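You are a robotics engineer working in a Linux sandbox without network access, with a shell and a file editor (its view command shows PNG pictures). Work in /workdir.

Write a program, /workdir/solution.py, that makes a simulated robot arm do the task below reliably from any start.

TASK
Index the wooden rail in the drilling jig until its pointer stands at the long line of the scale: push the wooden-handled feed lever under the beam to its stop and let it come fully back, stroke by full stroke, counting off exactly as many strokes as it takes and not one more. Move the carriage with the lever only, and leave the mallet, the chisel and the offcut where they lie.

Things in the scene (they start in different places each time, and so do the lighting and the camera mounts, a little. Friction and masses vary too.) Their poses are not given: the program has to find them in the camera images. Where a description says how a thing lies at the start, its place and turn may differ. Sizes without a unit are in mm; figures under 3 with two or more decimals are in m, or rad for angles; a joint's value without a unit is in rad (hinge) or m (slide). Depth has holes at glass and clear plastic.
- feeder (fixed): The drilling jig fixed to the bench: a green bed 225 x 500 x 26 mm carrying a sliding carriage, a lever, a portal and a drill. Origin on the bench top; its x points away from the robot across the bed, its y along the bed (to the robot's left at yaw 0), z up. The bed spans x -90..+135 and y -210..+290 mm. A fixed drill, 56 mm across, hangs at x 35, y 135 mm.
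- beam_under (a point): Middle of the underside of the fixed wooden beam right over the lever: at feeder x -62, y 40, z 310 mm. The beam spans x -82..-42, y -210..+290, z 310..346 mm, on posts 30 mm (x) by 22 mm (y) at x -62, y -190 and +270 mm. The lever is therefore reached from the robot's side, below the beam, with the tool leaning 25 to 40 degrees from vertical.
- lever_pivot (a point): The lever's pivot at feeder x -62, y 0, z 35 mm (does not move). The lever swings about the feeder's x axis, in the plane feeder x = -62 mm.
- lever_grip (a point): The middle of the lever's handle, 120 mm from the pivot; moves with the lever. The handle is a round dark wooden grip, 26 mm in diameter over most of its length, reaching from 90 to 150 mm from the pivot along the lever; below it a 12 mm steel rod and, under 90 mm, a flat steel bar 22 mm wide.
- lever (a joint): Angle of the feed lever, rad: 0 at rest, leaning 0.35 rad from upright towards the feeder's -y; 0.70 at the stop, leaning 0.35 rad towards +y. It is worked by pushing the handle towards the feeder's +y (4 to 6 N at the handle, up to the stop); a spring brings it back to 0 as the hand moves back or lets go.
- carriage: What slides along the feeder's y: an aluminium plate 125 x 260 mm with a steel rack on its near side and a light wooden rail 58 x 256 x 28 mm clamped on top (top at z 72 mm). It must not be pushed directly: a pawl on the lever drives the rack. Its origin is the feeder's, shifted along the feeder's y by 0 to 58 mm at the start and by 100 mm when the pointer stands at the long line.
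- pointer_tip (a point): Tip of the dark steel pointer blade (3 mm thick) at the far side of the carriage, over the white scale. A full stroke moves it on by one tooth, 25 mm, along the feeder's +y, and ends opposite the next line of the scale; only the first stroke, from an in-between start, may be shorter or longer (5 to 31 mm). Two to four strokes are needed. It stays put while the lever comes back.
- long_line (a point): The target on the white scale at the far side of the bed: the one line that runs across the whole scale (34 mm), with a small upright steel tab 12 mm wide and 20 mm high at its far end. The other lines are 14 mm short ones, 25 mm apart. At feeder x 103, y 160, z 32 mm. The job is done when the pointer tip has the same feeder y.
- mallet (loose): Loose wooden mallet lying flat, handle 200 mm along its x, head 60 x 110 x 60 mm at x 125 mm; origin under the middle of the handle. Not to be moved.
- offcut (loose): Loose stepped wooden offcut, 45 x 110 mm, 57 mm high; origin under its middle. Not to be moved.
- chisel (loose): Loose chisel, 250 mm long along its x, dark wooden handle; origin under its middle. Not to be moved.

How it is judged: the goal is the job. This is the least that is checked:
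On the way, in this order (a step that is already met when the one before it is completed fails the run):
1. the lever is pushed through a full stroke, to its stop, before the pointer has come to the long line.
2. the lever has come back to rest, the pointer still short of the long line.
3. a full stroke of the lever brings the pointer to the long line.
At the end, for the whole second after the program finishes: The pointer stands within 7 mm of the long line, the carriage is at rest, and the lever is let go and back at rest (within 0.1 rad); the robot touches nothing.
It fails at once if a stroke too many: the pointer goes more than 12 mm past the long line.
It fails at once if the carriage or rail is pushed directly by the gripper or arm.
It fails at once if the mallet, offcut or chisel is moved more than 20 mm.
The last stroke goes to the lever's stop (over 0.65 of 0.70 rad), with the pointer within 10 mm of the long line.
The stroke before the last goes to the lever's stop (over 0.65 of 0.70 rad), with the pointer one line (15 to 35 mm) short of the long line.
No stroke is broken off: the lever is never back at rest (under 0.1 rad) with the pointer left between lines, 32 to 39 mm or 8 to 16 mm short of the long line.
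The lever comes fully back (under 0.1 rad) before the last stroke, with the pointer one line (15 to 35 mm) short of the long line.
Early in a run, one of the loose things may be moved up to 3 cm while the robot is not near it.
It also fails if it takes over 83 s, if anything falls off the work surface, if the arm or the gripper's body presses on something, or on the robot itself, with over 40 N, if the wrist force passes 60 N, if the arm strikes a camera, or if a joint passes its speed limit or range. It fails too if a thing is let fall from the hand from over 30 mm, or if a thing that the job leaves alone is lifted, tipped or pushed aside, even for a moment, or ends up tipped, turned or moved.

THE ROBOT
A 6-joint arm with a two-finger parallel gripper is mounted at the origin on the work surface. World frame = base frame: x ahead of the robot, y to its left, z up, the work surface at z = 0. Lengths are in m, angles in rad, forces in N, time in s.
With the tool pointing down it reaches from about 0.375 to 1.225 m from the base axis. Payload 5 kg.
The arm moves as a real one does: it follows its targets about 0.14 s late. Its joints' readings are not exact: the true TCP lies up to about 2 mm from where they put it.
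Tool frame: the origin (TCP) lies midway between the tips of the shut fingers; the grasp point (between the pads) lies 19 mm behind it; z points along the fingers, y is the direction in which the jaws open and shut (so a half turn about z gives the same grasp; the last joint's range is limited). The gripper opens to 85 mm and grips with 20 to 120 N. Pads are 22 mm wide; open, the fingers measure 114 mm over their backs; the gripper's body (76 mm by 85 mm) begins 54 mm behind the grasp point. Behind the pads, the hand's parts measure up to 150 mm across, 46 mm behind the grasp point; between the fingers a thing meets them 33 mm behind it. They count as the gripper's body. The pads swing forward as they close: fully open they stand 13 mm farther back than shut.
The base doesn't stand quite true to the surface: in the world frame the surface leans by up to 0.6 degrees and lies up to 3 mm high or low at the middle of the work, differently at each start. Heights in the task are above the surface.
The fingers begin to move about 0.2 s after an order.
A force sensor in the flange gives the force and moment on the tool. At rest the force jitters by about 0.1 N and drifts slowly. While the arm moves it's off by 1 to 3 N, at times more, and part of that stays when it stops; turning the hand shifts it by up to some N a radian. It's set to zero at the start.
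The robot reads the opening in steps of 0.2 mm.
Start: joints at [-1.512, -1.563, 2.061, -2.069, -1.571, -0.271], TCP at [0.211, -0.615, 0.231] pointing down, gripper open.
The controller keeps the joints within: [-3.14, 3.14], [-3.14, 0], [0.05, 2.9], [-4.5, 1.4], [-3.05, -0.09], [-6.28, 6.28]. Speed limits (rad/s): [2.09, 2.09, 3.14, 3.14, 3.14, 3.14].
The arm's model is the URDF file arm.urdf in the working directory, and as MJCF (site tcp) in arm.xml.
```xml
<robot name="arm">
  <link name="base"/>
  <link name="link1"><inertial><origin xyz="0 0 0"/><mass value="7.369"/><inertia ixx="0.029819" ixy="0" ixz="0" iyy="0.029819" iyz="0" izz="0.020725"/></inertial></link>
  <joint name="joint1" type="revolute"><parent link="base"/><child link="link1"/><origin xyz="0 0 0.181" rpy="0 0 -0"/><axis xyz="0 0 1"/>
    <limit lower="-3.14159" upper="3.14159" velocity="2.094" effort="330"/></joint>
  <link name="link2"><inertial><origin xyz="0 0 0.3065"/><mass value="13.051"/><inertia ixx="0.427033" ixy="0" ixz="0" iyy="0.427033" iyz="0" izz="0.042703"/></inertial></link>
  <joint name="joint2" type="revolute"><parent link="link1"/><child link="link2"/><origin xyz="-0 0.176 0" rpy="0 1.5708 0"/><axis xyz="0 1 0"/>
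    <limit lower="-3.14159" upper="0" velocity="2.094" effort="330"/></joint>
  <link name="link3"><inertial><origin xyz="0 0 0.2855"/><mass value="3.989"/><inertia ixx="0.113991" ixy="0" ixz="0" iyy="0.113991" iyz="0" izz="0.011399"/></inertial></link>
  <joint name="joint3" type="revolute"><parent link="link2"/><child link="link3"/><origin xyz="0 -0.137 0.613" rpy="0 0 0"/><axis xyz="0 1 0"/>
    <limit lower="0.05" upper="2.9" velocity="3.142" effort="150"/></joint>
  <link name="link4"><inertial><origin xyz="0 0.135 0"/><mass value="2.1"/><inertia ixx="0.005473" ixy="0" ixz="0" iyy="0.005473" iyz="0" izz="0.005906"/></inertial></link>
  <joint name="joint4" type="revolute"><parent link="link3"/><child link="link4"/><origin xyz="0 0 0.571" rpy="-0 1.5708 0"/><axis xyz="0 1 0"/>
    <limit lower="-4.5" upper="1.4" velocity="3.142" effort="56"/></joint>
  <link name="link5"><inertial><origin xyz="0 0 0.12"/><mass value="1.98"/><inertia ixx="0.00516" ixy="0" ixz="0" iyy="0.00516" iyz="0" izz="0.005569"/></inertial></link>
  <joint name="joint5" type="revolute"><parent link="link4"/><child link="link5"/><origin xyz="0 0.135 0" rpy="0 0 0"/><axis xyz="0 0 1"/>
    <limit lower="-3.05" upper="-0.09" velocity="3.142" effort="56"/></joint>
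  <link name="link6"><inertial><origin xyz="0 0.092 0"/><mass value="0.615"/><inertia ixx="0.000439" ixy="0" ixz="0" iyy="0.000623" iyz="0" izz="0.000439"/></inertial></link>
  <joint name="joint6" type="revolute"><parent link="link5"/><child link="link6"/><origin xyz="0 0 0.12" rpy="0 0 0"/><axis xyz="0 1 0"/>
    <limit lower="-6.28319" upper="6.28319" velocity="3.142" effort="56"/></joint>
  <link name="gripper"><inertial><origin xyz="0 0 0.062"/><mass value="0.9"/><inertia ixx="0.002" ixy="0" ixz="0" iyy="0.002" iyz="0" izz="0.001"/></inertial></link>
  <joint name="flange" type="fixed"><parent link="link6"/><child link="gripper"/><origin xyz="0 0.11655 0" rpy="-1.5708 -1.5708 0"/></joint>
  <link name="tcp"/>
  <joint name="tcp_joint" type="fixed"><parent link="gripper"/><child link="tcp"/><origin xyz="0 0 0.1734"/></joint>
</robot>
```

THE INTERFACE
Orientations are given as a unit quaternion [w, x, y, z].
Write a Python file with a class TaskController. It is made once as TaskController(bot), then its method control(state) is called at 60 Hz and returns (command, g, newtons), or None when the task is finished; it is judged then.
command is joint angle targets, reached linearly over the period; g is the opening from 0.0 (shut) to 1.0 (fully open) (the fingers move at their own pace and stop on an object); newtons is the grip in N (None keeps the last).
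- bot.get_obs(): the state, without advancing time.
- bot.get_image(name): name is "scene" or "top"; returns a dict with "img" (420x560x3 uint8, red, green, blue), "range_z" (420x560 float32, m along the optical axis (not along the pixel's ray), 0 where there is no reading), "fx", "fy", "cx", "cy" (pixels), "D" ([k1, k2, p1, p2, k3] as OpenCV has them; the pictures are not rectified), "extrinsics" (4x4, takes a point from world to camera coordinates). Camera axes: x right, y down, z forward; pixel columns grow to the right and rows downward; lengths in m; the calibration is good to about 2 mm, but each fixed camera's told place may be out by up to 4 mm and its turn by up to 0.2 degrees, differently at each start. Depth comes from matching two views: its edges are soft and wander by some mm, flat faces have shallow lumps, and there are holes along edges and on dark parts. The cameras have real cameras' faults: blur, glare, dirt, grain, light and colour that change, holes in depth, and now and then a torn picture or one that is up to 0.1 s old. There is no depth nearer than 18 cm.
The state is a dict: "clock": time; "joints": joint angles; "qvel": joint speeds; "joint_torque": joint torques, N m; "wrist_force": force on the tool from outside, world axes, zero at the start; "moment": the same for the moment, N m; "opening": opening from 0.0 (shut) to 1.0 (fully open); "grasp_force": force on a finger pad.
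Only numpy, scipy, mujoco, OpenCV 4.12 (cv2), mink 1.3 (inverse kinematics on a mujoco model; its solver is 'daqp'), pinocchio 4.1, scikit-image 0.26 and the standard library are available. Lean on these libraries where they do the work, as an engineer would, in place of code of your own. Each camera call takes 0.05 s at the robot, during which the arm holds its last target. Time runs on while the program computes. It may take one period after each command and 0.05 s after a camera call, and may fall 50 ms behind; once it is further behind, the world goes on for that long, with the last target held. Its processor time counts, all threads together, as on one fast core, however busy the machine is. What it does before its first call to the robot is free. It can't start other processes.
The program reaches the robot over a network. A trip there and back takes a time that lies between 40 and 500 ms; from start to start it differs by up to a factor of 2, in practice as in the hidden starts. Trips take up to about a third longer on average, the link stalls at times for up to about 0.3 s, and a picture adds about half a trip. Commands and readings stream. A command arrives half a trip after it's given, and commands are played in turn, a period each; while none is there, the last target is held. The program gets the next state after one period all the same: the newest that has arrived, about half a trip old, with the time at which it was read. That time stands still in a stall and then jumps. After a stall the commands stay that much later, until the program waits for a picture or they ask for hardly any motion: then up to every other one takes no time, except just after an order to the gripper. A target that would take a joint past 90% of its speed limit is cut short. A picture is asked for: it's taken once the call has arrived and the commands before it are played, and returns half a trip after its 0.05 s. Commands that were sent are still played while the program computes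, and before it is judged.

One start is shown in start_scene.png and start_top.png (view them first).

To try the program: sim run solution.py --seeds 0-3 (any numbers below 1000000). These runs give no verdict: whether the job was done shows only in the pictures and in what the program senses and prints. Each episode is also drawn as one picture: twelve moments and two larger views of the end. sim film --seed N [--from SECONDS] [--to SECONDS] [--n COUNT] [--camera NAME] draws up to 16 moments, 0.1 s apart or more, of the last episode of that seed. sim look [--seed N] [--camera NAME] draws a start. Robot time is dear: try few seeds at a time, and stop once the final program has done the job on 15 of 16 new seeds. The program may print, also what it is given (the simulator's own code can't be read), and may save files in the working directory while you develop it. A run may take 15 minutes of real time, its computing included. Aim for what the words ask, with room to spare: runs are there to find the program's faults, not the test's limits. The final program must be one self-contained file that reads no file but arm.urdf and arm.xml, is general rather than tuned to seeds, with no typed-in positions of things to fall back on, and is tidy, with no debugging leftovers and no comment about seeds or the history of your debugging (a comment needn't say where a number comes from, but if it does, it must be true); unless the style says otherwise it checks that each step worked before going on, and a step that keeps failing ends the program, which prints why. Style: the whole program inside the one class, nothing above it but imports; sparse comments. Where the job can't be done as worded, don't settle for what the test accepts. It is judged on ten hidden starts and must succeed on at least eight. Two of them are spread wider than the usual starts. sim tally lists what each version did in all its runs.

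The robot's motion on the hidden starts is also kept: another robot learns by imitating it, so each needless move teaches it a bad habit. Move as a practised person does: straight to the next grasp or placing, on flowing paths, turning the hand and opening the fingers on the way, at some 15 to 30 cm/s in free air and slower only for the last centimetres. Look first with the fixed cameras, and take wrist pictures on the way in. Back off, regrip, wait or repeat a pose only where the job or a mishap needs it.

View /workdir/start_scene.png

View /workdir/start_top.png

```bash
cd /workdir; ls -la; cat arm.xml; sim --help; nproc
```

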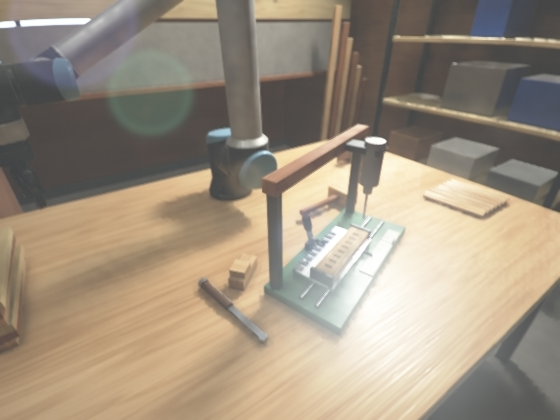

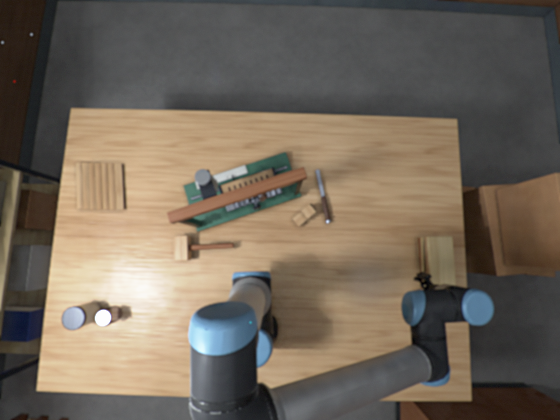

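```text
total 528
drwxr-xr-x  3 agent agent   4096 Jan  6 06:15 .
drwxr-xr-x 23 root  root    4096 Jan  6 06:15 ..
-rw-r--r--  1 agent agent   2861 Jan  1  1970 arm.urdf
-rw-r--r--  1 agent agent   1916 Jan  1  1970 arm.xml
drwxr-xr-x  2 agent agent   4096 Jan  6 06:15 pics
-rw-r--r--  1 agent agent 246299 Jan  1  1970 start_scene.png
-rw-r--r--  1 agent agent 270009 Jan  1  1970 start_top.png
<mujoco model="arm">
  <compiler angle="radian" eulerseq="XYZ"/>
  <worldbody>
    <body name="link1" pos="0 0 0.181" euler="0 0 -0">
      <joint name="joint1" axis="0 0 1" range="-3.14159 3.14159" armature="7.38"/>
      <inertial pos="0 0 0" mass="7.369" fullinertia="0.029819 0.029819 0.020725 0 0 0"/>
      <body name="link2" pos="-0 0.176 0" euler="0 1.5708 0">
        <joint name="joint2" axis="0 1 0" range="-3.14159 0" armature="7.38"/>
        <inertial pos="0 0 0.3065" mass="13.051" fullinertia="0.427033 0.427033 0.042703 0 0 0"/>
        <body name="link3" pos="0 -0.137 0.613" euler="0 0 0">
          <joint name="joint3" axis="0 1 0" range="0.05 2.9" armature="2.77"/>
          <inertial pos="0 0 0.2855" mass="3.989" fullinertia="0.113991 0.113991 0.011399 0 0 0"/>
          <body name="link4" pos="0 0 0.571" euler="-0 1.5708 0">
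            <joint name="joint4" axis="0 1 0" range="-4.5 1.4" armature="0.847"/>
            <inertial pos="0 0.135 0" mass="2.1" fullinertia="0.005473 0.005473 0.005906 0 0 0"/>
            <body name="link5" pos="0 0.135 0" euler="0 0 0">
              <joint name="joint5" axis="0 0 1" range="-3.05 -0.09" armature="0.839"/>
              <inertial pos="0 0 0.12" mass="1.98" fullinertia="0.00516 0.00516 0.005569 0 0 0"/>
              <body name="link6" pos="0 0 0.12" euler="0 0 0">
                <joint name="joint6" axis="0 1 0" range="-6.28319 6.28319" armature="0.833"/>
                <inertial pos="0 0.092 0" mass="0.615" fullinertia="0.000439 0.000623 0.000439 0 0 0"/>
                <body name="gripper" pos="0 0.11655 0" euler="-1.5708 -1.5708 0">
                  <inertial pos="0 0 0.062" mass="0.9" diaginertia="0.002 0.002 0.001"/>
                  <site name="tcp" pos="0 0 0.1734"/>
                </body>
              </body>
            </body>
          </body>
        </body>
      </body>
    </body>
  </worldbody>
</mujoco>usage: sim [-h] {run,look,film,tally} ...

positional arguments:
  {run,look,film,tally}

options:
  -h, --help            show this help message and exit
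4
```

```bash
cd /workdir; sim run --help; sim look --help; sim film --help; mkdir -p data; cat > cap.py <<'E'
import numpy as np, pickle, time, os
class TaskController:
    def __init__(s,bot):
        s.bot=bot
    def control(s,st):
        d={'st':st,'scene':[],'top':[]}
        for i in range(4):
            for n in('scene','top'):
                d[n].append(s.bot.get_image(n))
                print(n,s.bot.get_obs()['clock'])
        k=len(os.listdir('/workdir/data'))
        pickle.dump(d,open('/workdir/data/c%d_%d.pkl'%(k,int(abs(d['top'][0]['extrinsics'][0,3])*1e5)),'wb'))
        print(k,st)
        return None
E
sim run cap.py --seeds 0-5; ls data pics
```

```text
usage: sim run [-h] [--seeds SEEDS] [--film] program

positional arguments:
  program

options:
  -h, --help     show this help message and exit
  --seeds SEEDS
  --film
usage: sim look [-h] [--seed SEED] [--camera CAMERA]

options:
  -h, --help       show this help message and exit
  --seed SEED
  --camera CAMERA
usage: sim film [-h] [--seed SEED] [--from START] [--to STOP] [--n N]
                [--camera CAMERA]

options:
  -h, --help       show this help message and exit
  --seed SEED
  --from START
  --to STOP
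  --n N
  --camera CAMERA
seed 0: ran (2.89 s, 0.05 s of it while the program computed)
  peaks (forces smoothed over 0.04 s; joint_speed as a share of its limit): {'wrist_N': 0.05, 'joint_speed': 0.0}
  printed:
    scene 0.1833
    top 0.3917
    scene 0.5833
    top 0.7833
    scene 0.9667
    top 1.15
    scene 1.3333
    top 1.5417
    3 {'clock': 0.0, 'joints': array([-1.51201685, -1.56330916,  2.06123226, -2.06879356, -1.57080007,
           -0.27104387]), 'qvel': array([ 0.00121008, -0.00058141, -0.00223904, -0.00055389, -0.0017999 ,
            0.00010294]), 'joint_torque': array([-1.42638362e-01, -4.18269437e+01, -4.15666350e+01, -4.17064706e+00,
           -1.16920855e-02,  2.04818397e-02]), 'wrist_force': array([0., 0., 0.]), 'moment': array([-3.85822210e-05, -5.42864176e-04,  3.28384186e-04]), 'grasp_force': 0.0, 'opening': 0.9993442622950818}
seed 1: ran (3.05 s, 0.06 s of it while the program computed)
  peaks (forces smoothed over 0.04 s; joint_speed as a share of its limit): {'wrist_N': 0.03, 'joint_speed': 0.0}
  printed:
    scene 0.15
    top 0.4333
    scene 0.625
    top 0.85
    scene 1.0333
    top 1.2667
    scene 1.4667
    top 1.7
    2 {'clock': 0.0, 'joints': array([-1.51199628, -1.56329044,  2.06120362, -2.06881387, -1.57079434,
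           -0.27098979]), 'qvel': array([-0.00056381,  0.00014816, -0.00164601, -0.00010267,  0.00237195,
            0.00160131]), 'joint_torque': array([  0.41668923, -42.31343061, -41.41435148,  -4.15148721,
             0.06235444,   0.04766694]), 'wrist_force': array([0., 0., 0.]), 'moment': array([0.0062921 , 0.00419449, 0.00237093]), 'grasp_force': 0.0, 'opening': 0.9993442622950818}
seed 2: ran (3.02 s)
  peaks (forces smoothed over 0.04 s; joint_speed as a share of its limit): {'wrist_N': 0.03, 'joint_speed': 0.0}
  printed:
    scene 0.2333
    top 0.4417
    scene 0.65
    top 0.8417
    scene 1.05
    top 1.25
    scene 1.4417
    top 1.6583
    1 {'clock': 0.0, 'joints': array([-1.51196878, -1.56328976,  2.0612168 , -2.06879548, -1.57081654,
           -0.27097342]), 'qvel': array([-0.00083832, -0.00077344,  0.0008953 ,  0.00054306,  0.00061559,
           -0.00162961]), 'joint_torque': array([-2.70133035e-01, -4.18462476e+01, -4.15958981e+01, -4.17441847e+00,
           -1.11645795e-02, -3.66944973e-02]), 'wrist_force': array([0., 0., 0.]), 'moment': array([-9.65909427e-05,  9.14105315e-04,  6.89320832e-04]), 'grasp_force': 0.0, 'opening': 0.9993442622950818}
seed 3: ran (3.23 s)
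  peaks (forces smoothed over 0.04 s; joint_speed as a share of its limit): {'wrist_N': 0.03, 'joint_speed': 0.0}
  printed:
    scene 0.1833
    top 0.3917
    scene 0.6667
    top 0.8917
    scene 1.1333
    top 1.3667
    scene 1.6167
    top 1.8667
    0 {'clock': 0.0, 'joints': array([-1.51198862, -1.56329343,  2.0611964 , -2.06879785, -1.57076675,
           -0.27100066]), 'qvel': array([-0.00142484,  0.00065254,  0.00029542,  0.00120659, -0.00120427,
           -0.00071452]), 'joint_torque': array([-4.95468366e-01, -4.22565355e+01, -4.15039473e+01, -4.10721544e+00,
           -3.18699308e-03, -7.21033281e-03]), 'wrist_force': array([0., 0., 0.]), 'moment': array([-0.00495342,  0.00077584,  0.00377612]), 'grasp_force': 0.0, 'opening': 0.9993442622950818}
seed 4: ran (2.58 s)
  peaks (forces smoothed over 0.04 s; joint_speed as a share of its limit): {'wrist_N': 0.03, 'joint_speed': 0.0}
  printed:
    scene 0.125
    top 0.275
    scene 0.425
    top 0.5917
    scene 0.7667
    top 0.9
    scene 1.0833
    top 1.2417
    4 {'clock': 0.0, 'joints': array([-1.51199157, -1.56328961,  2.06121106, -2.06878127, -1.57079005,
           -0.27100182]), 'qvel': array([-0.00043763,  0.00061429, -0.00057139, -0.00111084, -0.00134274,
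            0.00024989]), 'joint_torque': array([ 3.42321210e-01, -4.24969743e+01, -4.14232634e+01, -4.13681866e+00,
           -4.01658047e-02, -2.80364461e-02]), 'wrist_force': array([0., 0., 0.]), 'moment': array([ 0.0008787 , -0.00164346,  0.00769058]), 'grasp_force': 0.0, 'opening': 0.9993442622950818}
seed 5: ran (3.48 s)
  peaks (forces smoothed over 0.04 s; joint_speed as a share of its limit): {'wrist_N': 0.04, 'joint_speed': 0.0}
  printed:
    scene 0.1167
    top 0.5417
    scene 0.7833
    top 1.0417
    scene 1.2667
    top 1.5417
    scene 1.7833
    top 2.1
    5 {'clock': 0.0, 'joints': array([-1.51198712, -1.56331123,  2.06120575, -2.06882911, -1.5707862 ,
           -0.2710276 ]), 'qvel': array([ 0.00032944,  0.00192852, -0.00118484, -0.00158317,  0.00036651,
            0.0001013 ]), 'joint_torque': array([-2.55900640e-01, -4.18448764e+01, -4.16978832e+01, -4.13394738e+00,
           -6.68717254e-02,  2.38147945e-02]), 'wrist_force': array([0., 0., 0.]), 'moment': array([-0.00740135, -0.00260314, -0.00063144]), 'grasp_force': 0.0, 'opening': 0.9993442622950818}
6 run
data:
c0_11055.pkl
c1_7254.pkl
c2_12489.pkl
c3_10826.pkl
c4_9799.pkl
c5_10914.pkl

pics:
```

```bash
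cd /workdir; cat > v.py <<'E'
import pickle,glob,numpy as np,cv2
np.set_printoptions(precision=4,suppress=True)
fs=sorted(glob.glob('data/c*.pkl'))
rows=[]
for f in fs:
    d=pickle.load(open(f,'rb'))
    for n in('scene','top'):
        im=d[n][0]
        print(f,n,[im[k] for k in('fx','fy','cx','cy','D')],np.linalg.inv(im['extrinsics'])[:3,3],im['extrinsics'][2,:3])
    rows.append(np.hstack([d['scene'][0]['img'],d['top'][0]['img']]))
cv2.imwrite('pics/a.png',np.vstack([np.hstack(rows[0:2]),np.hstack(rows[2:4]),np.hstack(rows[4:6])])[...,::-1])
E
python3 v.py; python3 -c "import matplotlib"
```

View /workdir/pics/a.png

```text
data/c0_11055.pkl scene [296.63374999999996, 295.82874999999996, 276.90125, 203.38375, array([ 0.057, -0.05 ,  0.   ,  0.   ,  0.   ])] [ 1.1094 -0.4429  0.6049] [-0.7583  0.4182 -0.5001]
data/c0_11055.pkl top [290.75, 290.75, 284.0, 210.75, array([-0.0238,  0.    ,  0.    ,  0.    ,  0.    ])] [ 0.3339 -0.1202  1.3425] [ 0.1241  0.0123 -0.9922]
data/c1_7254.pkl scene [296.63374999999996, 295.82874999999996, 276.90125, 203.38375, array([ 0.057, -0.05 ,  0.   ,  0.   ,  0.   ])] [ 1.0978 -0.4455  0.6008] [-0.7441  0.4461 -0.4973]
data/c1_7254.pkl top [290.75, 290.75, 284.0, 210.75, array([-0.0238,  0.    ,  0.    ,  0.    ,  0.    ])] [ 0.3153 -0.1205  1.3131] [ 0.1549  0.0371 -0.9872]
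data/c2_12489.pkl scene [296.63374999999996, 295.82874999999996, 276.90125, 203.38375, array([ 0.057, -0.05 ,  0.   ,  0.   ,  0.   ])] [ 1.114  -0.4454  0.6036] [-0.7384  0.4161 -0.5307]
data/c2_12489.pkl top [290.75, 290.75, 284.0, 210.75, array([-0.0238,  0.    ,  0.    ,  0.    ,  0.    ])] [ 0.3324 -0.083   1.3165] [ 0.1518 -0.0257 -0.9881]
data/c3_10826.pkl scene [296.63374999999996, 295.82874999999996, 276.90125, 203.38375, array([ 0.057, -0.05 ,  0.   ,  0.   ,  0.   ])] [ 1.1258 -0.4693  0.6067] [-0.7519  0.4294 -0.5003]
data/c3_10826.pkl top [290.75, 290.75, 284.0, 210.75, array([-0.0238,  0.    ,  0.    ,  0.    ,  0.    ])] [ 0.3199 -0.1111  1.3343] [ 0.1551  0.0069 -0.9879]
data/c4_9799.pkl scene [296.63374999999996, 295.82874999999996, 276.90125, 203.38375, array([ 0.057, -0.05 ,  0.   ,  0.   ,  0.   ])] [ 1.1441 -0.4503  0.5963] [-0.7909  0.4082 -0.456 ]
data/c4_9799.pkl top [290.75, 290.75, 284.0, 210.75, array([-0.0238,  0.    ,  0.    ,  0.    ,  0.    ])] [ 0.3444 -0.109   1.3431] [ 0.1483 -0.0027 -0.9889]
data/c5_10914.pkl scene [296.63374999999996, 295.82874999999996, 276.90125, 203.38375, array([ 0.057, -0.05 ,  0.   ,  0.   ,  0.   ])] [ 1.137  -0.4527  0.5992] [-0.7677  0.422  -0.4823]
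data/c5_10914.pkl top [290.75, 290.75, 284.0, 210.75, array([-0.0238,  0.    ,  0.    ,  0.    ,  0.    ])] [ 0.3246 -0.1149  1.3456] [ 0.1451  0.0021 -0.9894]
Traceback (most recent call last):
  File "<string>", line 1, in <module>
    import matplotlib
ModuleNotFoundError: No module named 'matplotlib'
```

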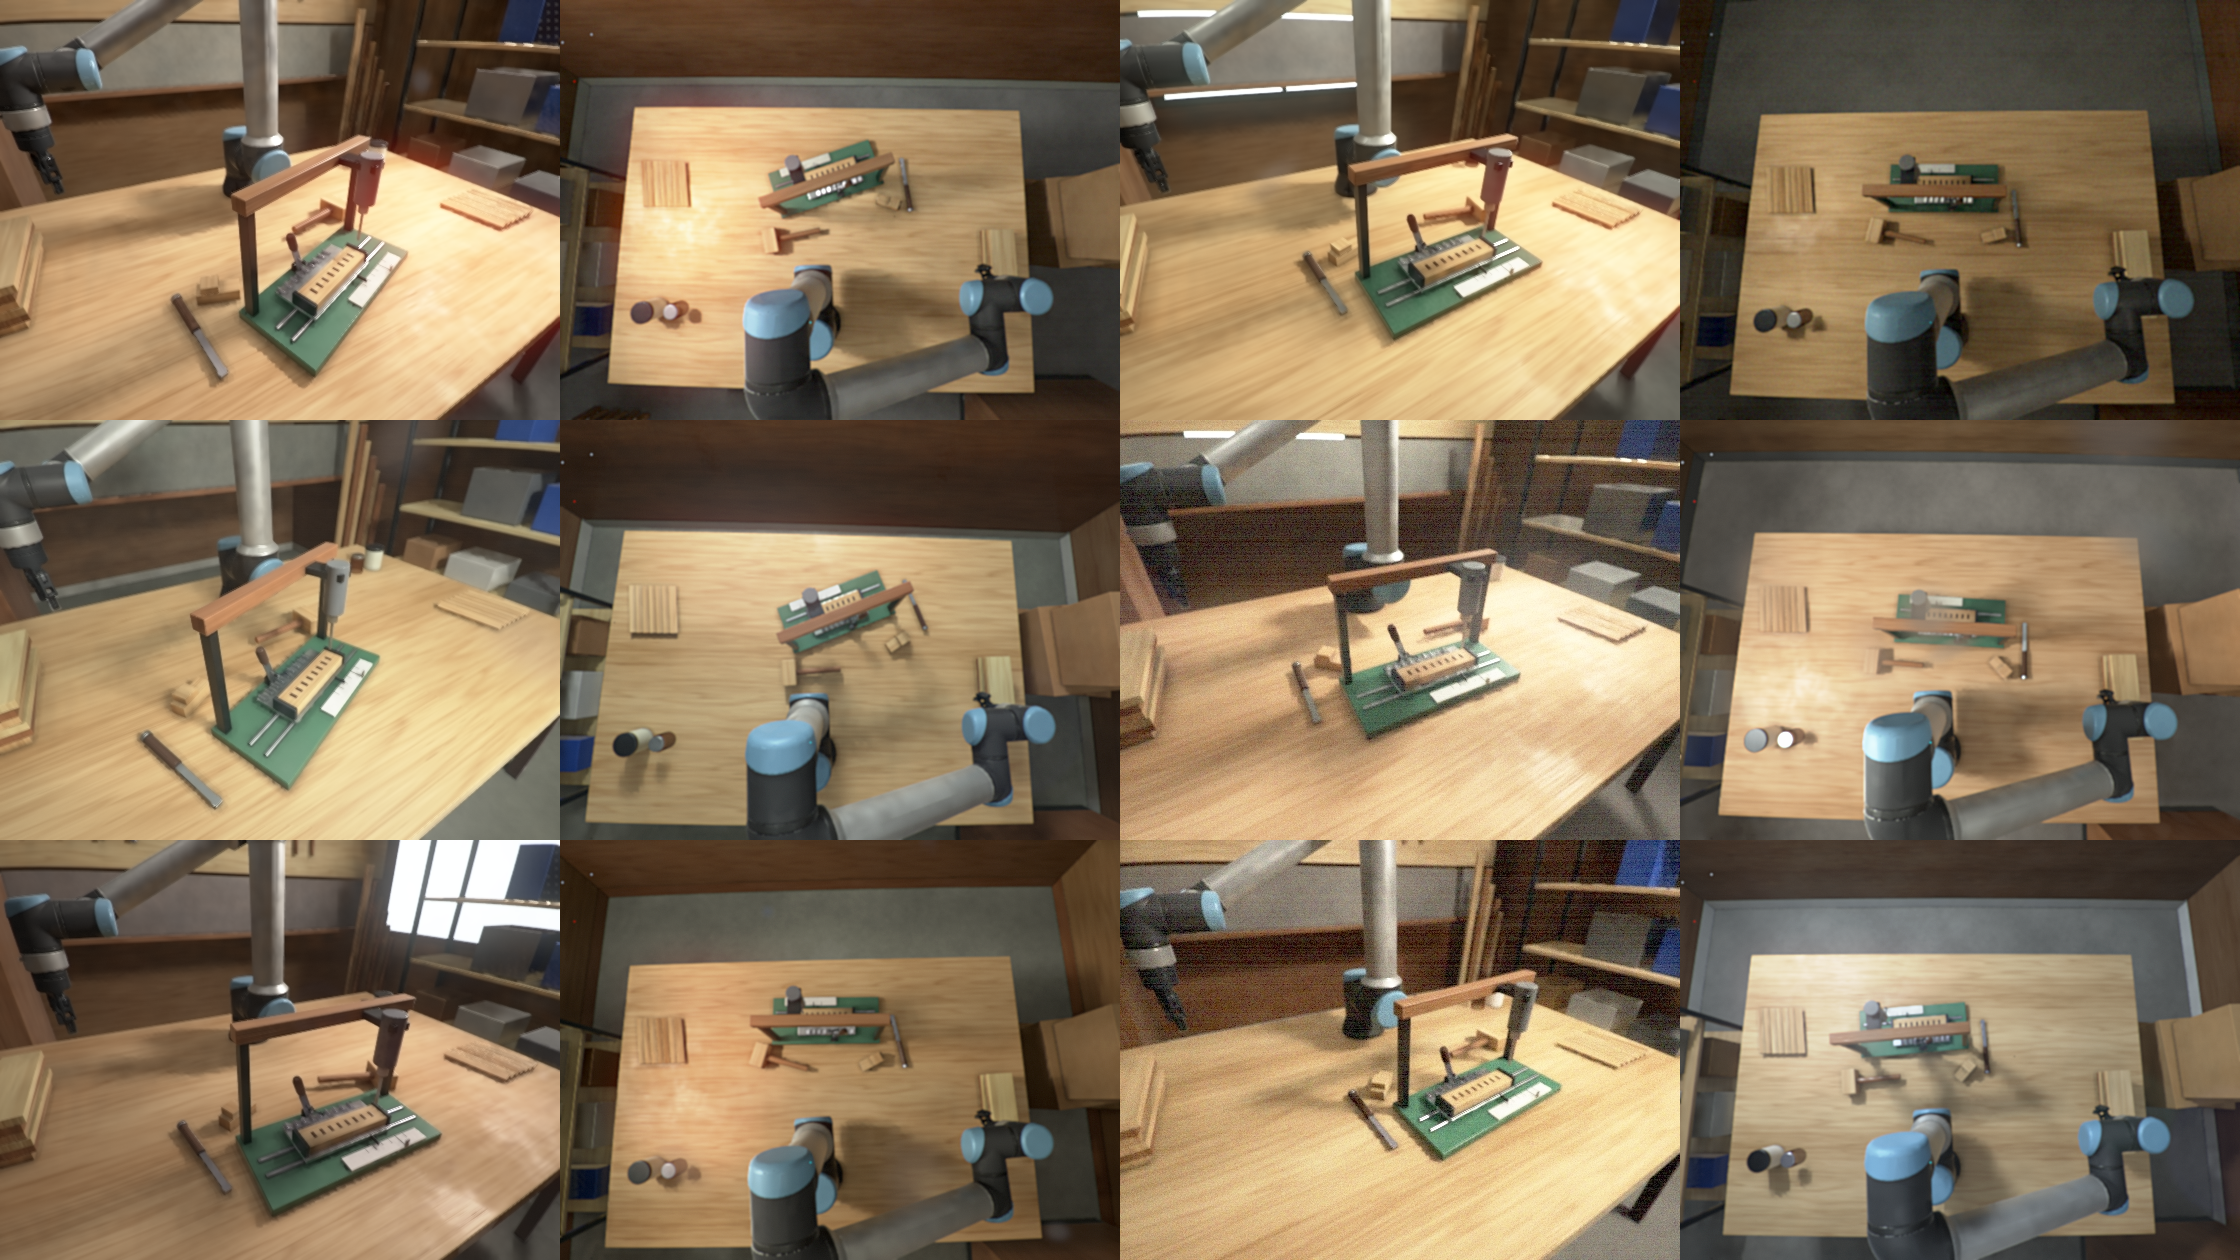

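```bash
cd /workdir; cat > v.py <<'E'
import pickle,glob,numpy as np,cv2
fs=sorted(glob.glob('data/c*.pkl'))
def cloud(im):
    K=np.array([[im['fx'],0,im['cx']],[0,im['fy'],im['cy']],[0,0,1]])
    u,v=np.meshgrid(np.arange(560.),np.arange(420.))
    n=cv2.undistortPoints(np.stack([u,v],-1).reshape(-1,1,2),K,im['D']).reshape(420,560,2)
    z=im['range_z'];P=np.dstack([n*z[...,None],z]);T=np.linalg.inv(im['extrinsics'])
    return P@T[:3,:3].T+T[:3,3],z>0
rows=[]
for f in fs[:4]:
    d=pickle.load(open(f,'rb'));r=[]
    for n,sl in(('scene',np.s_[110:380,180:450]),('top',np.s_[110:290,170:350])):
        im=d[n][0];P,ok=cloud(im)
        h=cv2.applyColorMap((np.clip((P[...,2]+.02)/.2,0,1)*255).astype('uint8'),cv2.COLORMAP_TURBO);h[~ok]=0
        r+=[cv2.resize(x[sl],(540,540),interpolation=cv2.INTER_NEAREST) for x in(im['img'][...,::-1],h)]
    rows.append(np.hstack(r))
cv2.imwrite('pics/a.png',np.vstack(rows[:3]))
E
python3 v.py
```

View /workdir/pics/a.png

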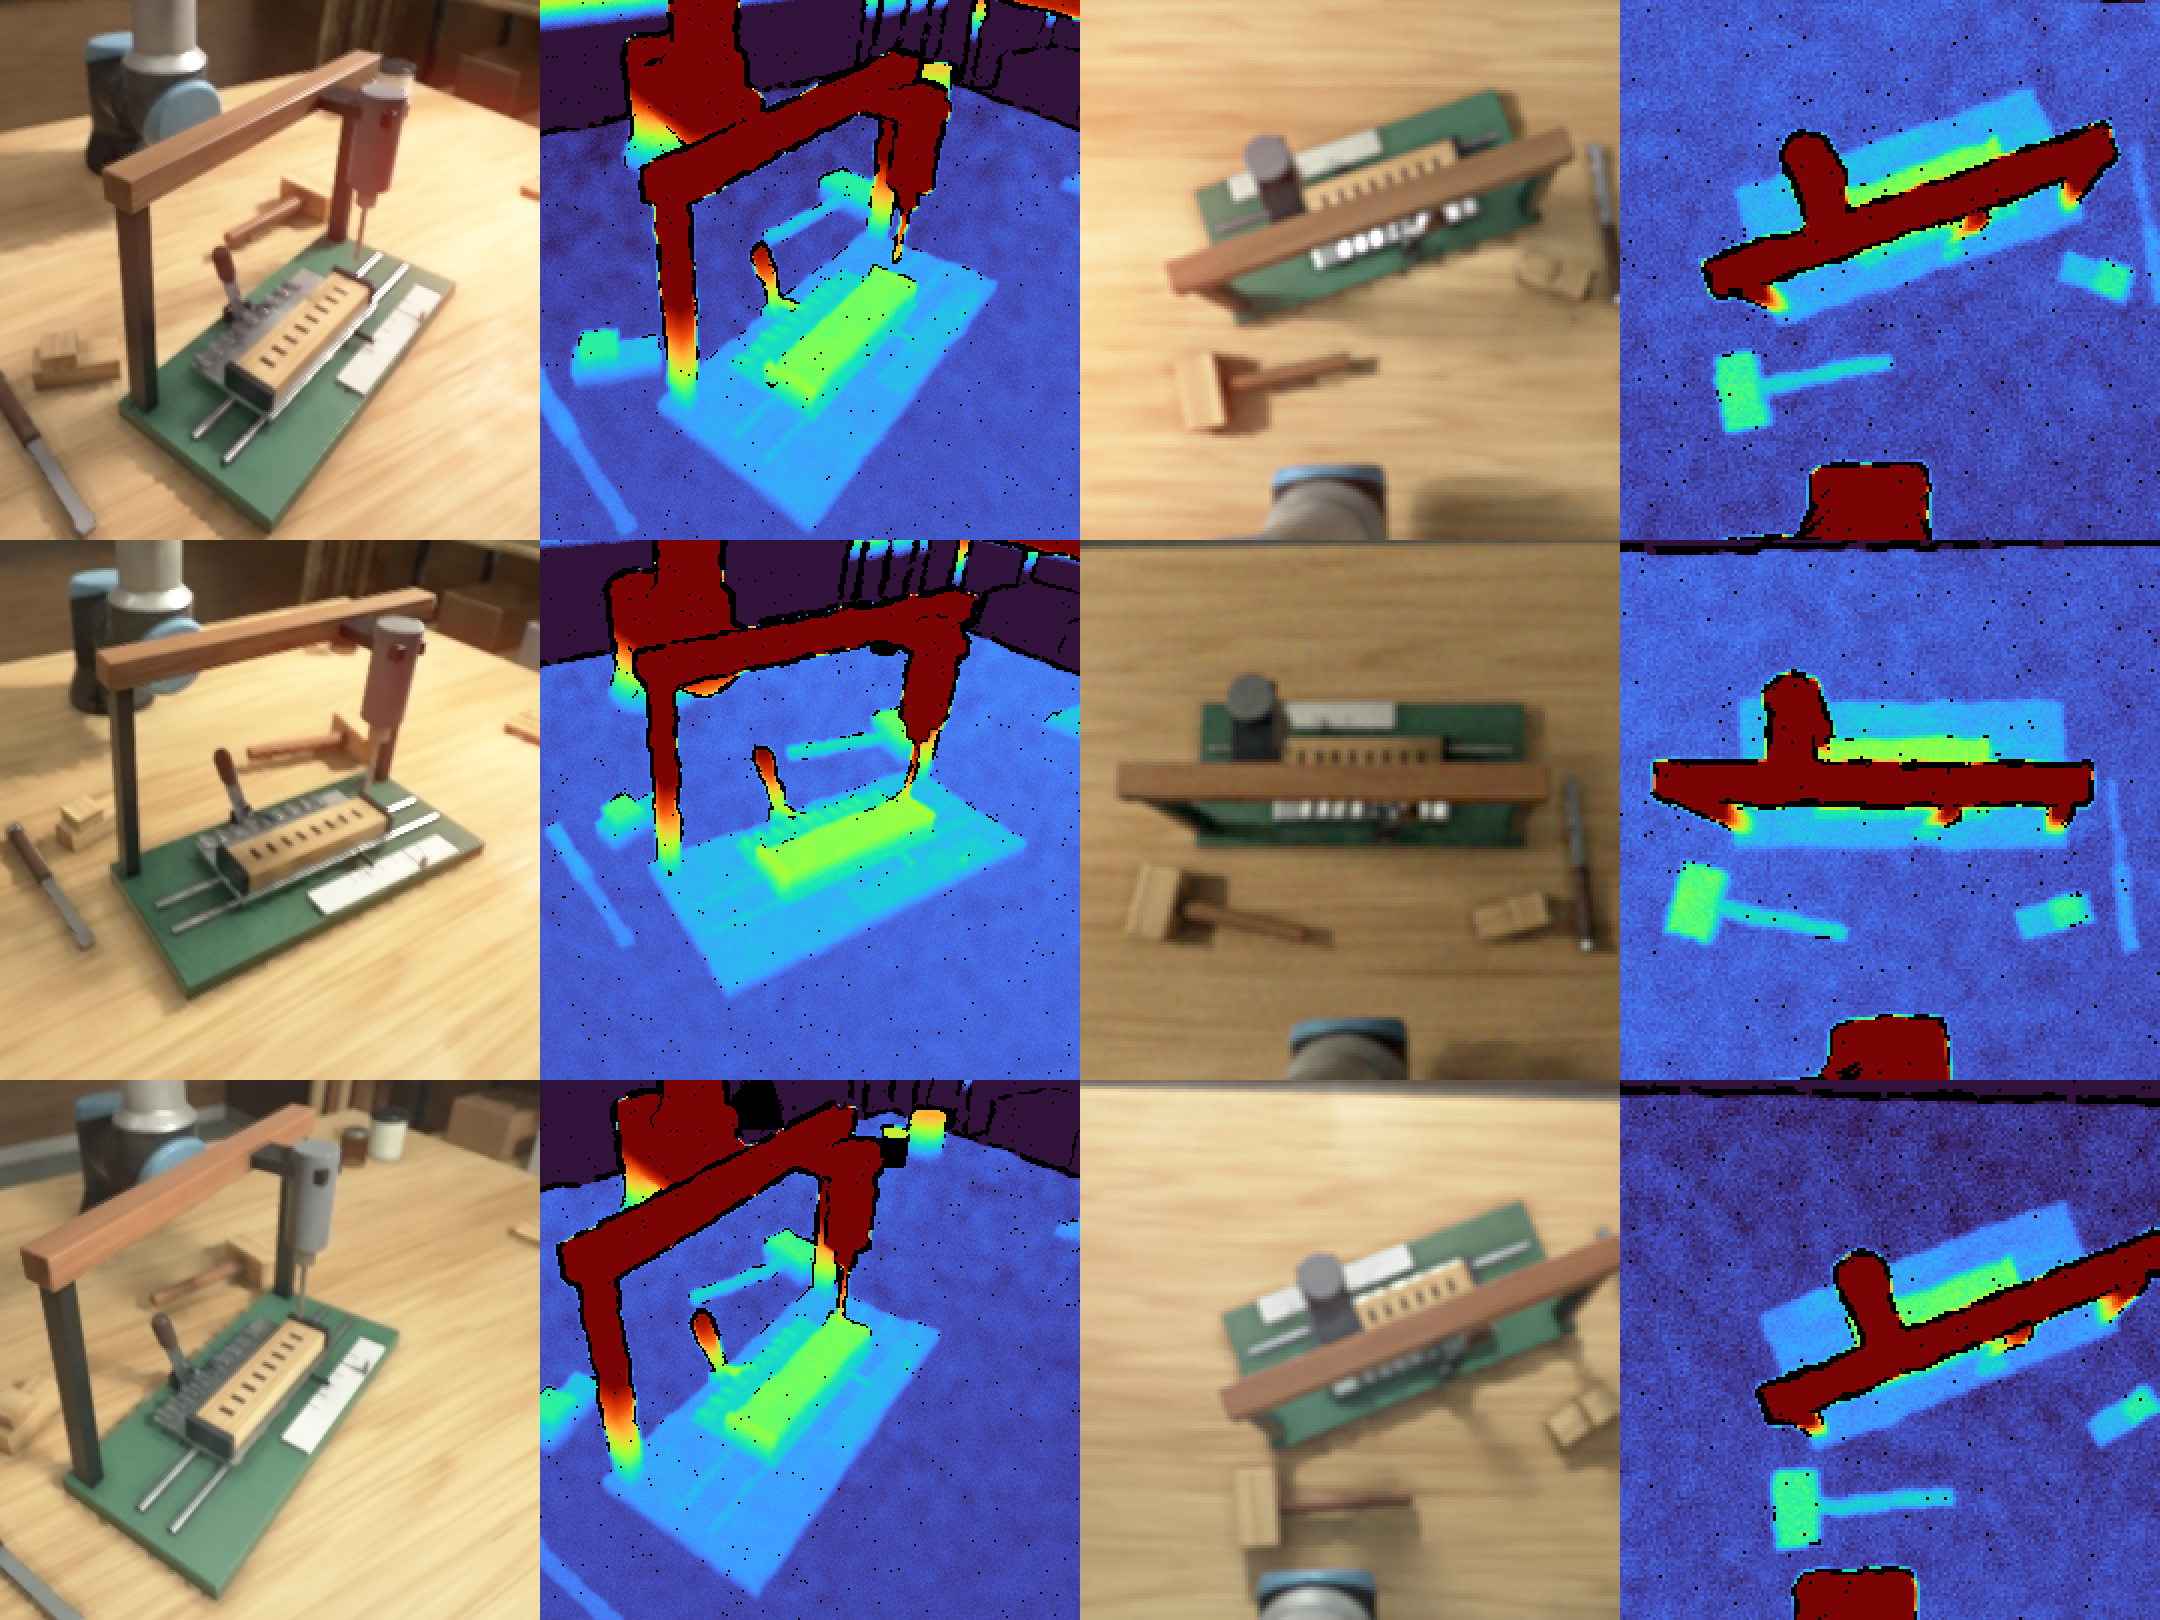

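```bash
cd /workdir; cat > per.py <<'E'
import pickle,glob,numpy as np,cv2,time
from scipy.optimize import least_squares
from scipy import ndimage
np.set_printoptions(precision=4,suppress=True,linewidth=200)
def cloud(im):
    K=np.array([[im['fx'],0,im['cx']],[0,im['fy'],im['cy']],[0,0,1]])
    u,v=np.meshgrid(np.arange(560.),np.arange(420.))
    n=cv2.undistortPoints(np.stack([u,v],-1).reshape(-1,1,2),K,im['D']).reshape(420,560,2)
    z=im['range_z'];P=np.dstack([n*z[...,None],z]);T=np.linalg.inv(im['extrinsics'])
    k=np.ones((3,3),'uint8')
    ok=(cv2.erode(z,k)>0)&(cv2.dilate(z,k)-cv2.erode(z,k)<0.03)
    return P@T[:3,:3].T+T[:3,3],ok
def plane(P):
    P=P[(abs(P[:,2])<.02)&(P[:,0]>.2)&(P[:,0]<.95)&(abs(P[:,1])<.5)][::5]
    A=np.c_[P[:,:2],np.ones(len(P))];m=np.ones(len(P),bool)
    for t in(.008,.005,.004,.004):
        c=np.linalg.lstsq(A[m],P[m,2],rcond=None)[0];m=abs(A@c-P[:,2])<t
    return c,(A@c-P[:,2])[m].std()
B=np.array([[-90,135,-210,290,-50,26],[-82,-42,-210,290,310,346],[-77,-47,-201,-179,0,320],[-77,-47,259,281,0,320]])/1e3
def sdf(Q):
    c=(B[:,::2]+B[:,1::2])/2;h=(B[:,1::2]-B[:,::2])/2
    d=abs(Q[:,None]-c)-h
    return (np.linalg.norm(np.maximum(d,0),axis=2)+np.minimum(d.max(2),0)).min(1)
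from scipy.spatial.transform import Rotation as Ro
def frame(p,c):
    n=np.array([-c[0],-c[1],1]);n/=np.linalg.norm(n);x=np.array([np.cos(p[2]),np.sin(p[2]),0]);x-=n*(n@x);x/=np.linalg.norm(x)
    return np.c_[x,np.cross(n,x),n],np.array([p[0],p[1],c@[p[0],p[1],1]])
def init(P,c):
    h=P[:,2]-P[:,:2]@c[:2]-c[2]
    Q=P[(abs(h-.34)<.015)&(P[:,0]>.25)&(abs(P[:,1])<.5)][:,:2]
    best=None
    for a in np.arange(-1,1,.01):
        u=Q@[np.cos(a),np.sin(a)];H=np.convolve(np.bincount((u/.005).astype(int).clip(0)),np.ones(8),'same');i=H.argmax()
        if best is None or H[i]>best[0]:best=(H[i],a,i*.005)
    _,a,u0=best
    Q=Q[abs(Q@[np.cos(a),np.sin(a)]-u0)<.028]
    v=np.percentile(Q@[-np.sin(a),np.cos(a)],[1,99]);u=u0+.062;v=v.mean()-.04
    return np.array([u*np.cos(a)-v*np.sin(a),u*np.sin(a)+v*np.cos(a),a])
def fit(P,c,p):
    for g in(.015,.008):
        R,t=frame(p,c);Q=(P-t)@R;S=P[(Q[:,2]>.006)&(abs(Q[:,0])<.2)&(abs(Q[:,1])<.35)];S=S[abs(sdf((S-t)@R))<g]
        def f(p):
            R,t=frame(p,c);return sdf((S-t)@R)
        r=least_squares(f,p,loss='soft_l1',f_scale=.002);p=r.x
    return p,len(S),r.fun.std()
def ortho(im,R,t,z,xs,ys):
    X,Y=np.meshgrid(xs,ys,indexing='ij');W=np.stack([X,Y,0*X+z],-1).reshape(-1,3)@R.T+t
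    E=im['extrinsics'];K=np.array([[im['fx'],0,im['cx']],[0,im['fy'],im['cy']],[0,0,1]])
    uv=cv2.projectPoints(W@E[:3,:3].T+E[:3,3],np.zeros(3),np.zeros(3),K,im['D'])[0].reshape(*X.shape,2).astype('f4')
    return cv2.remap(im['img'],uv[...,0],uv[...,1],cv2.INTER_CUBIC)
if __name__=='__main__':
  rows=[]
  for f in sorted(glob.glob('data/c*.pkl')):
    d=pickle.load(open(f,'rb'))
    for i in(0,1):
      for n in('top','scene'):
        P,ok=cloud(d[n][i]);P=P[ok];c,sd=plane(P)
        if n=='top':p0=init(P,c)
        p,k,e=fit(P,c,p0);print(f,n,c,round(sd,4),p0,p,k,round(e,4))
    R,t=frame(p,c);xs=np.arange(.15,-.11,-.001);ys=np.arange(.31,-.23,-.001)
    o=[ortho(d['scene'][1],R,t,z,xs,ys)[...,::-1].copy() for z in(.030,.072)]
    P,ok=cloud(d['scene'][1]);Q=(P[d['scene'][1]['range_z']>0]-t)@R;Q=Q[(Q[:,2]<.16)];Q=Q[np.argsort(Q[:,2])]
    H=np.zeros_like(o[0]);col=cv2.applyColorMap((np.clip(Q[:,2]/.1,0,1)*255).astype('uint8')[:,None],cv2.COLORMAP_TURBO)[:,0]
    for q,cc in zip(Q,col):
        if abs(q[0])<.2 and abs(q[1])<.4:cv2.circle(H,(int((.31-q[1])*1e3),int((.15-q[0])*1e3)),1,cc.tolist(),-1)
    o.append(H)
    for x in o:
        cv2.rectangle(x,(20,15),(520,240),(0,0,255))
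        for y in range(-200,300,50):cv2.line(x,(310-y,0),(310-y,14 if y else 25),(255,0,0))
    rows.append(np.hstack(o))
  cv2.imwrite('pics/a.png',np.vstack(rows))
E
python3 per.py
```

View /workdir/pics/a.png

```text
data/c0_11055.pkl top [ 0.0074  0.0016 -0.0062] 0.0021 [ 0.642  -0.0616  0.35  ] [ 0.6475 -0.0609  0.3512] 3168 0.0028
data/c0_11055.pkl scene [ 0.0102  0.0011 -0.0092] 0.0014 [ 0.642  -0.0616  0.35  ] [ 0.645  -0.0583  0.3513] 11343 0.0022
data/c0_11055.pkl top [ 0.0079  0.0014 -0.0064] 0.0021 [ 0.6395 -0.0627  0.34  ] [ 0.6475 -0.0616  0.3468] 3131 0.0028
data/c0_11055.pkl scene [ 0.0104  0.0009 -0.0094] 0.0014 [ 0.6395 -0.0627  0.34  ] [ 0.6449 -0.0583  0.352 ] 11193 0.0022
data/c1_7254.pkl top [ 0.0012  0.0069 -0.0001] 0.0021 [ 0.6018 -0.0219 -0.01  ] [ 0.6046 -0.0162 -0.0052] 3363 0.0028
data/c1_7254.pkl scene [-0.0006  0.0094  0.0043] 0.0014 [ 0.6018 -0.0219 -0.01  ] [ 0.5994 -0.0157 -0.0055] 9652 0.0023
data/c1_7254.pkl top [ 0.001   0.0074 -0.    ] 0.0021 [ 0.6018 -0.0202 -0.01  ] [ 0.6042 -0.0157 -0.007 ] 3328 0.0028
data/c1_7254.pkl scene [-0.0007  0.0093  0.0044] 0.0014 [ 0.6018 -0.0202 -0.01  ] [ 0.5996 -0.016  -0.006 ] 9494 0.0023
data/c2_12489.pkl top [-0.0087  0.0026 -0.002 ] 0.0021 [ 0.6262 -0.1278  0.4   ] [ 0.6229 -0.1253  0.4019] 3355 0.0029
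data/c2_12489.pkl scene [-0.007   0.0005  0.001 ] 0.0014 [ 0.6262 -0.1278  0.4   ] [ 0.6254 -0.1303  0.4028] 12035 0.0022
data/c2_12489.pkl top [-0.0087  0.0029 -0.002 ] 0.0021 [ 0.6241 -0.1263  0.41  ] [ 0.6216 -0.1249  0.3982] 3385 0.0028
data/c2_12489.pkl scene [-0.0069  0.0003  0.0009] 0.0015 [ 0.6241 -0.1263  0.41  ] [ 0.6255 -0.1303  0.4036] 12032 0.0021
data/c3_10826.pkl top [-0.0019  0.0051  0.0042] 0.0021 [ 0.5483 -0.0778 -0.06  ] [ 0.5509 -0.0738 -0.0519] 3275 0.0029
data/c3_10826.pkl scene [-0.0015  0.0084  0.0092] 0.0014 [ 0.5483 -0.0778 -0.06  ] [ 0.5516 -0.0765 -0.0416] 8514 0.0023
data/c3_10826.pkl top [-0.0028  0.0045  0.0047] 0.0021 [ 0.5483 -0.0784 -0.06  ] [ 0.5517 -0.0749 -0.0463] 3351 0.0029
data/c3_10826.pkl scene [-0.0014  0.0083  0.0091] 0.0014 [ 0.5483 -0.0784 -0.06  ] [ 0.5516 -0.0762 -0.0424] 8524 0.0023
data/c4_9799.pkl top [-0.0066 -0.0016  0.0008] 0.0021 [ 0.6707 -0.0695 -0.02  ] [ 0.6714 -0.0706 -0.0088] 3166 0.0029
data/c4_9799.pkl scene [-0.0074 -0.0022  0.01  ] 0.0014 [ 0.6707 -0.0695 -0.02  ] [ 0.6725 -0.0699 -0.0095] 11715 0.0023
data/c4_9799.pkl top [-0.007 -0.002  0.001] 0.0021 [ 0.6707 -0.0695 -0.02  ] [ 0.6711 -0.0693 -0.0186] 3182 0.0029
data/c4_9799.pkl scene [-0.0073 -0.0022  0.0099] 0.0014 [ 0.6707 -0.0695 -0.02  ] [ 0.6727 -0.07   -0.0091] 11841 0.0023
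data/c5_10914.pkl top [-0.0006  0.008  -0.0044] 0.0021 [0.6024 0.0817 0.08  ] [0.6053 0.0829 0.0799] 3092 0.0029
data/c5_10914.pkl scene [-0.0022  0.0073  0.0016] 0.0014 [0.6024 0.0817 0.08  ] [0.6031 0.0811 0.0858] 7301 0.0023
data/c5_10914.pkl top [-0.0017  0.009  -0.0037] 0.0021 [0.6028 0.0818 0.07  ] [0.6056 0.0823 0.0796] 2916 0.0029
data/c5_10914.pkl scene [-0.0021  0.0077  0.0016] 0.0014 [0.6028 0.0818 0.07  ] [0.6029 0.0812 0.0864] 7341 0.0022
```

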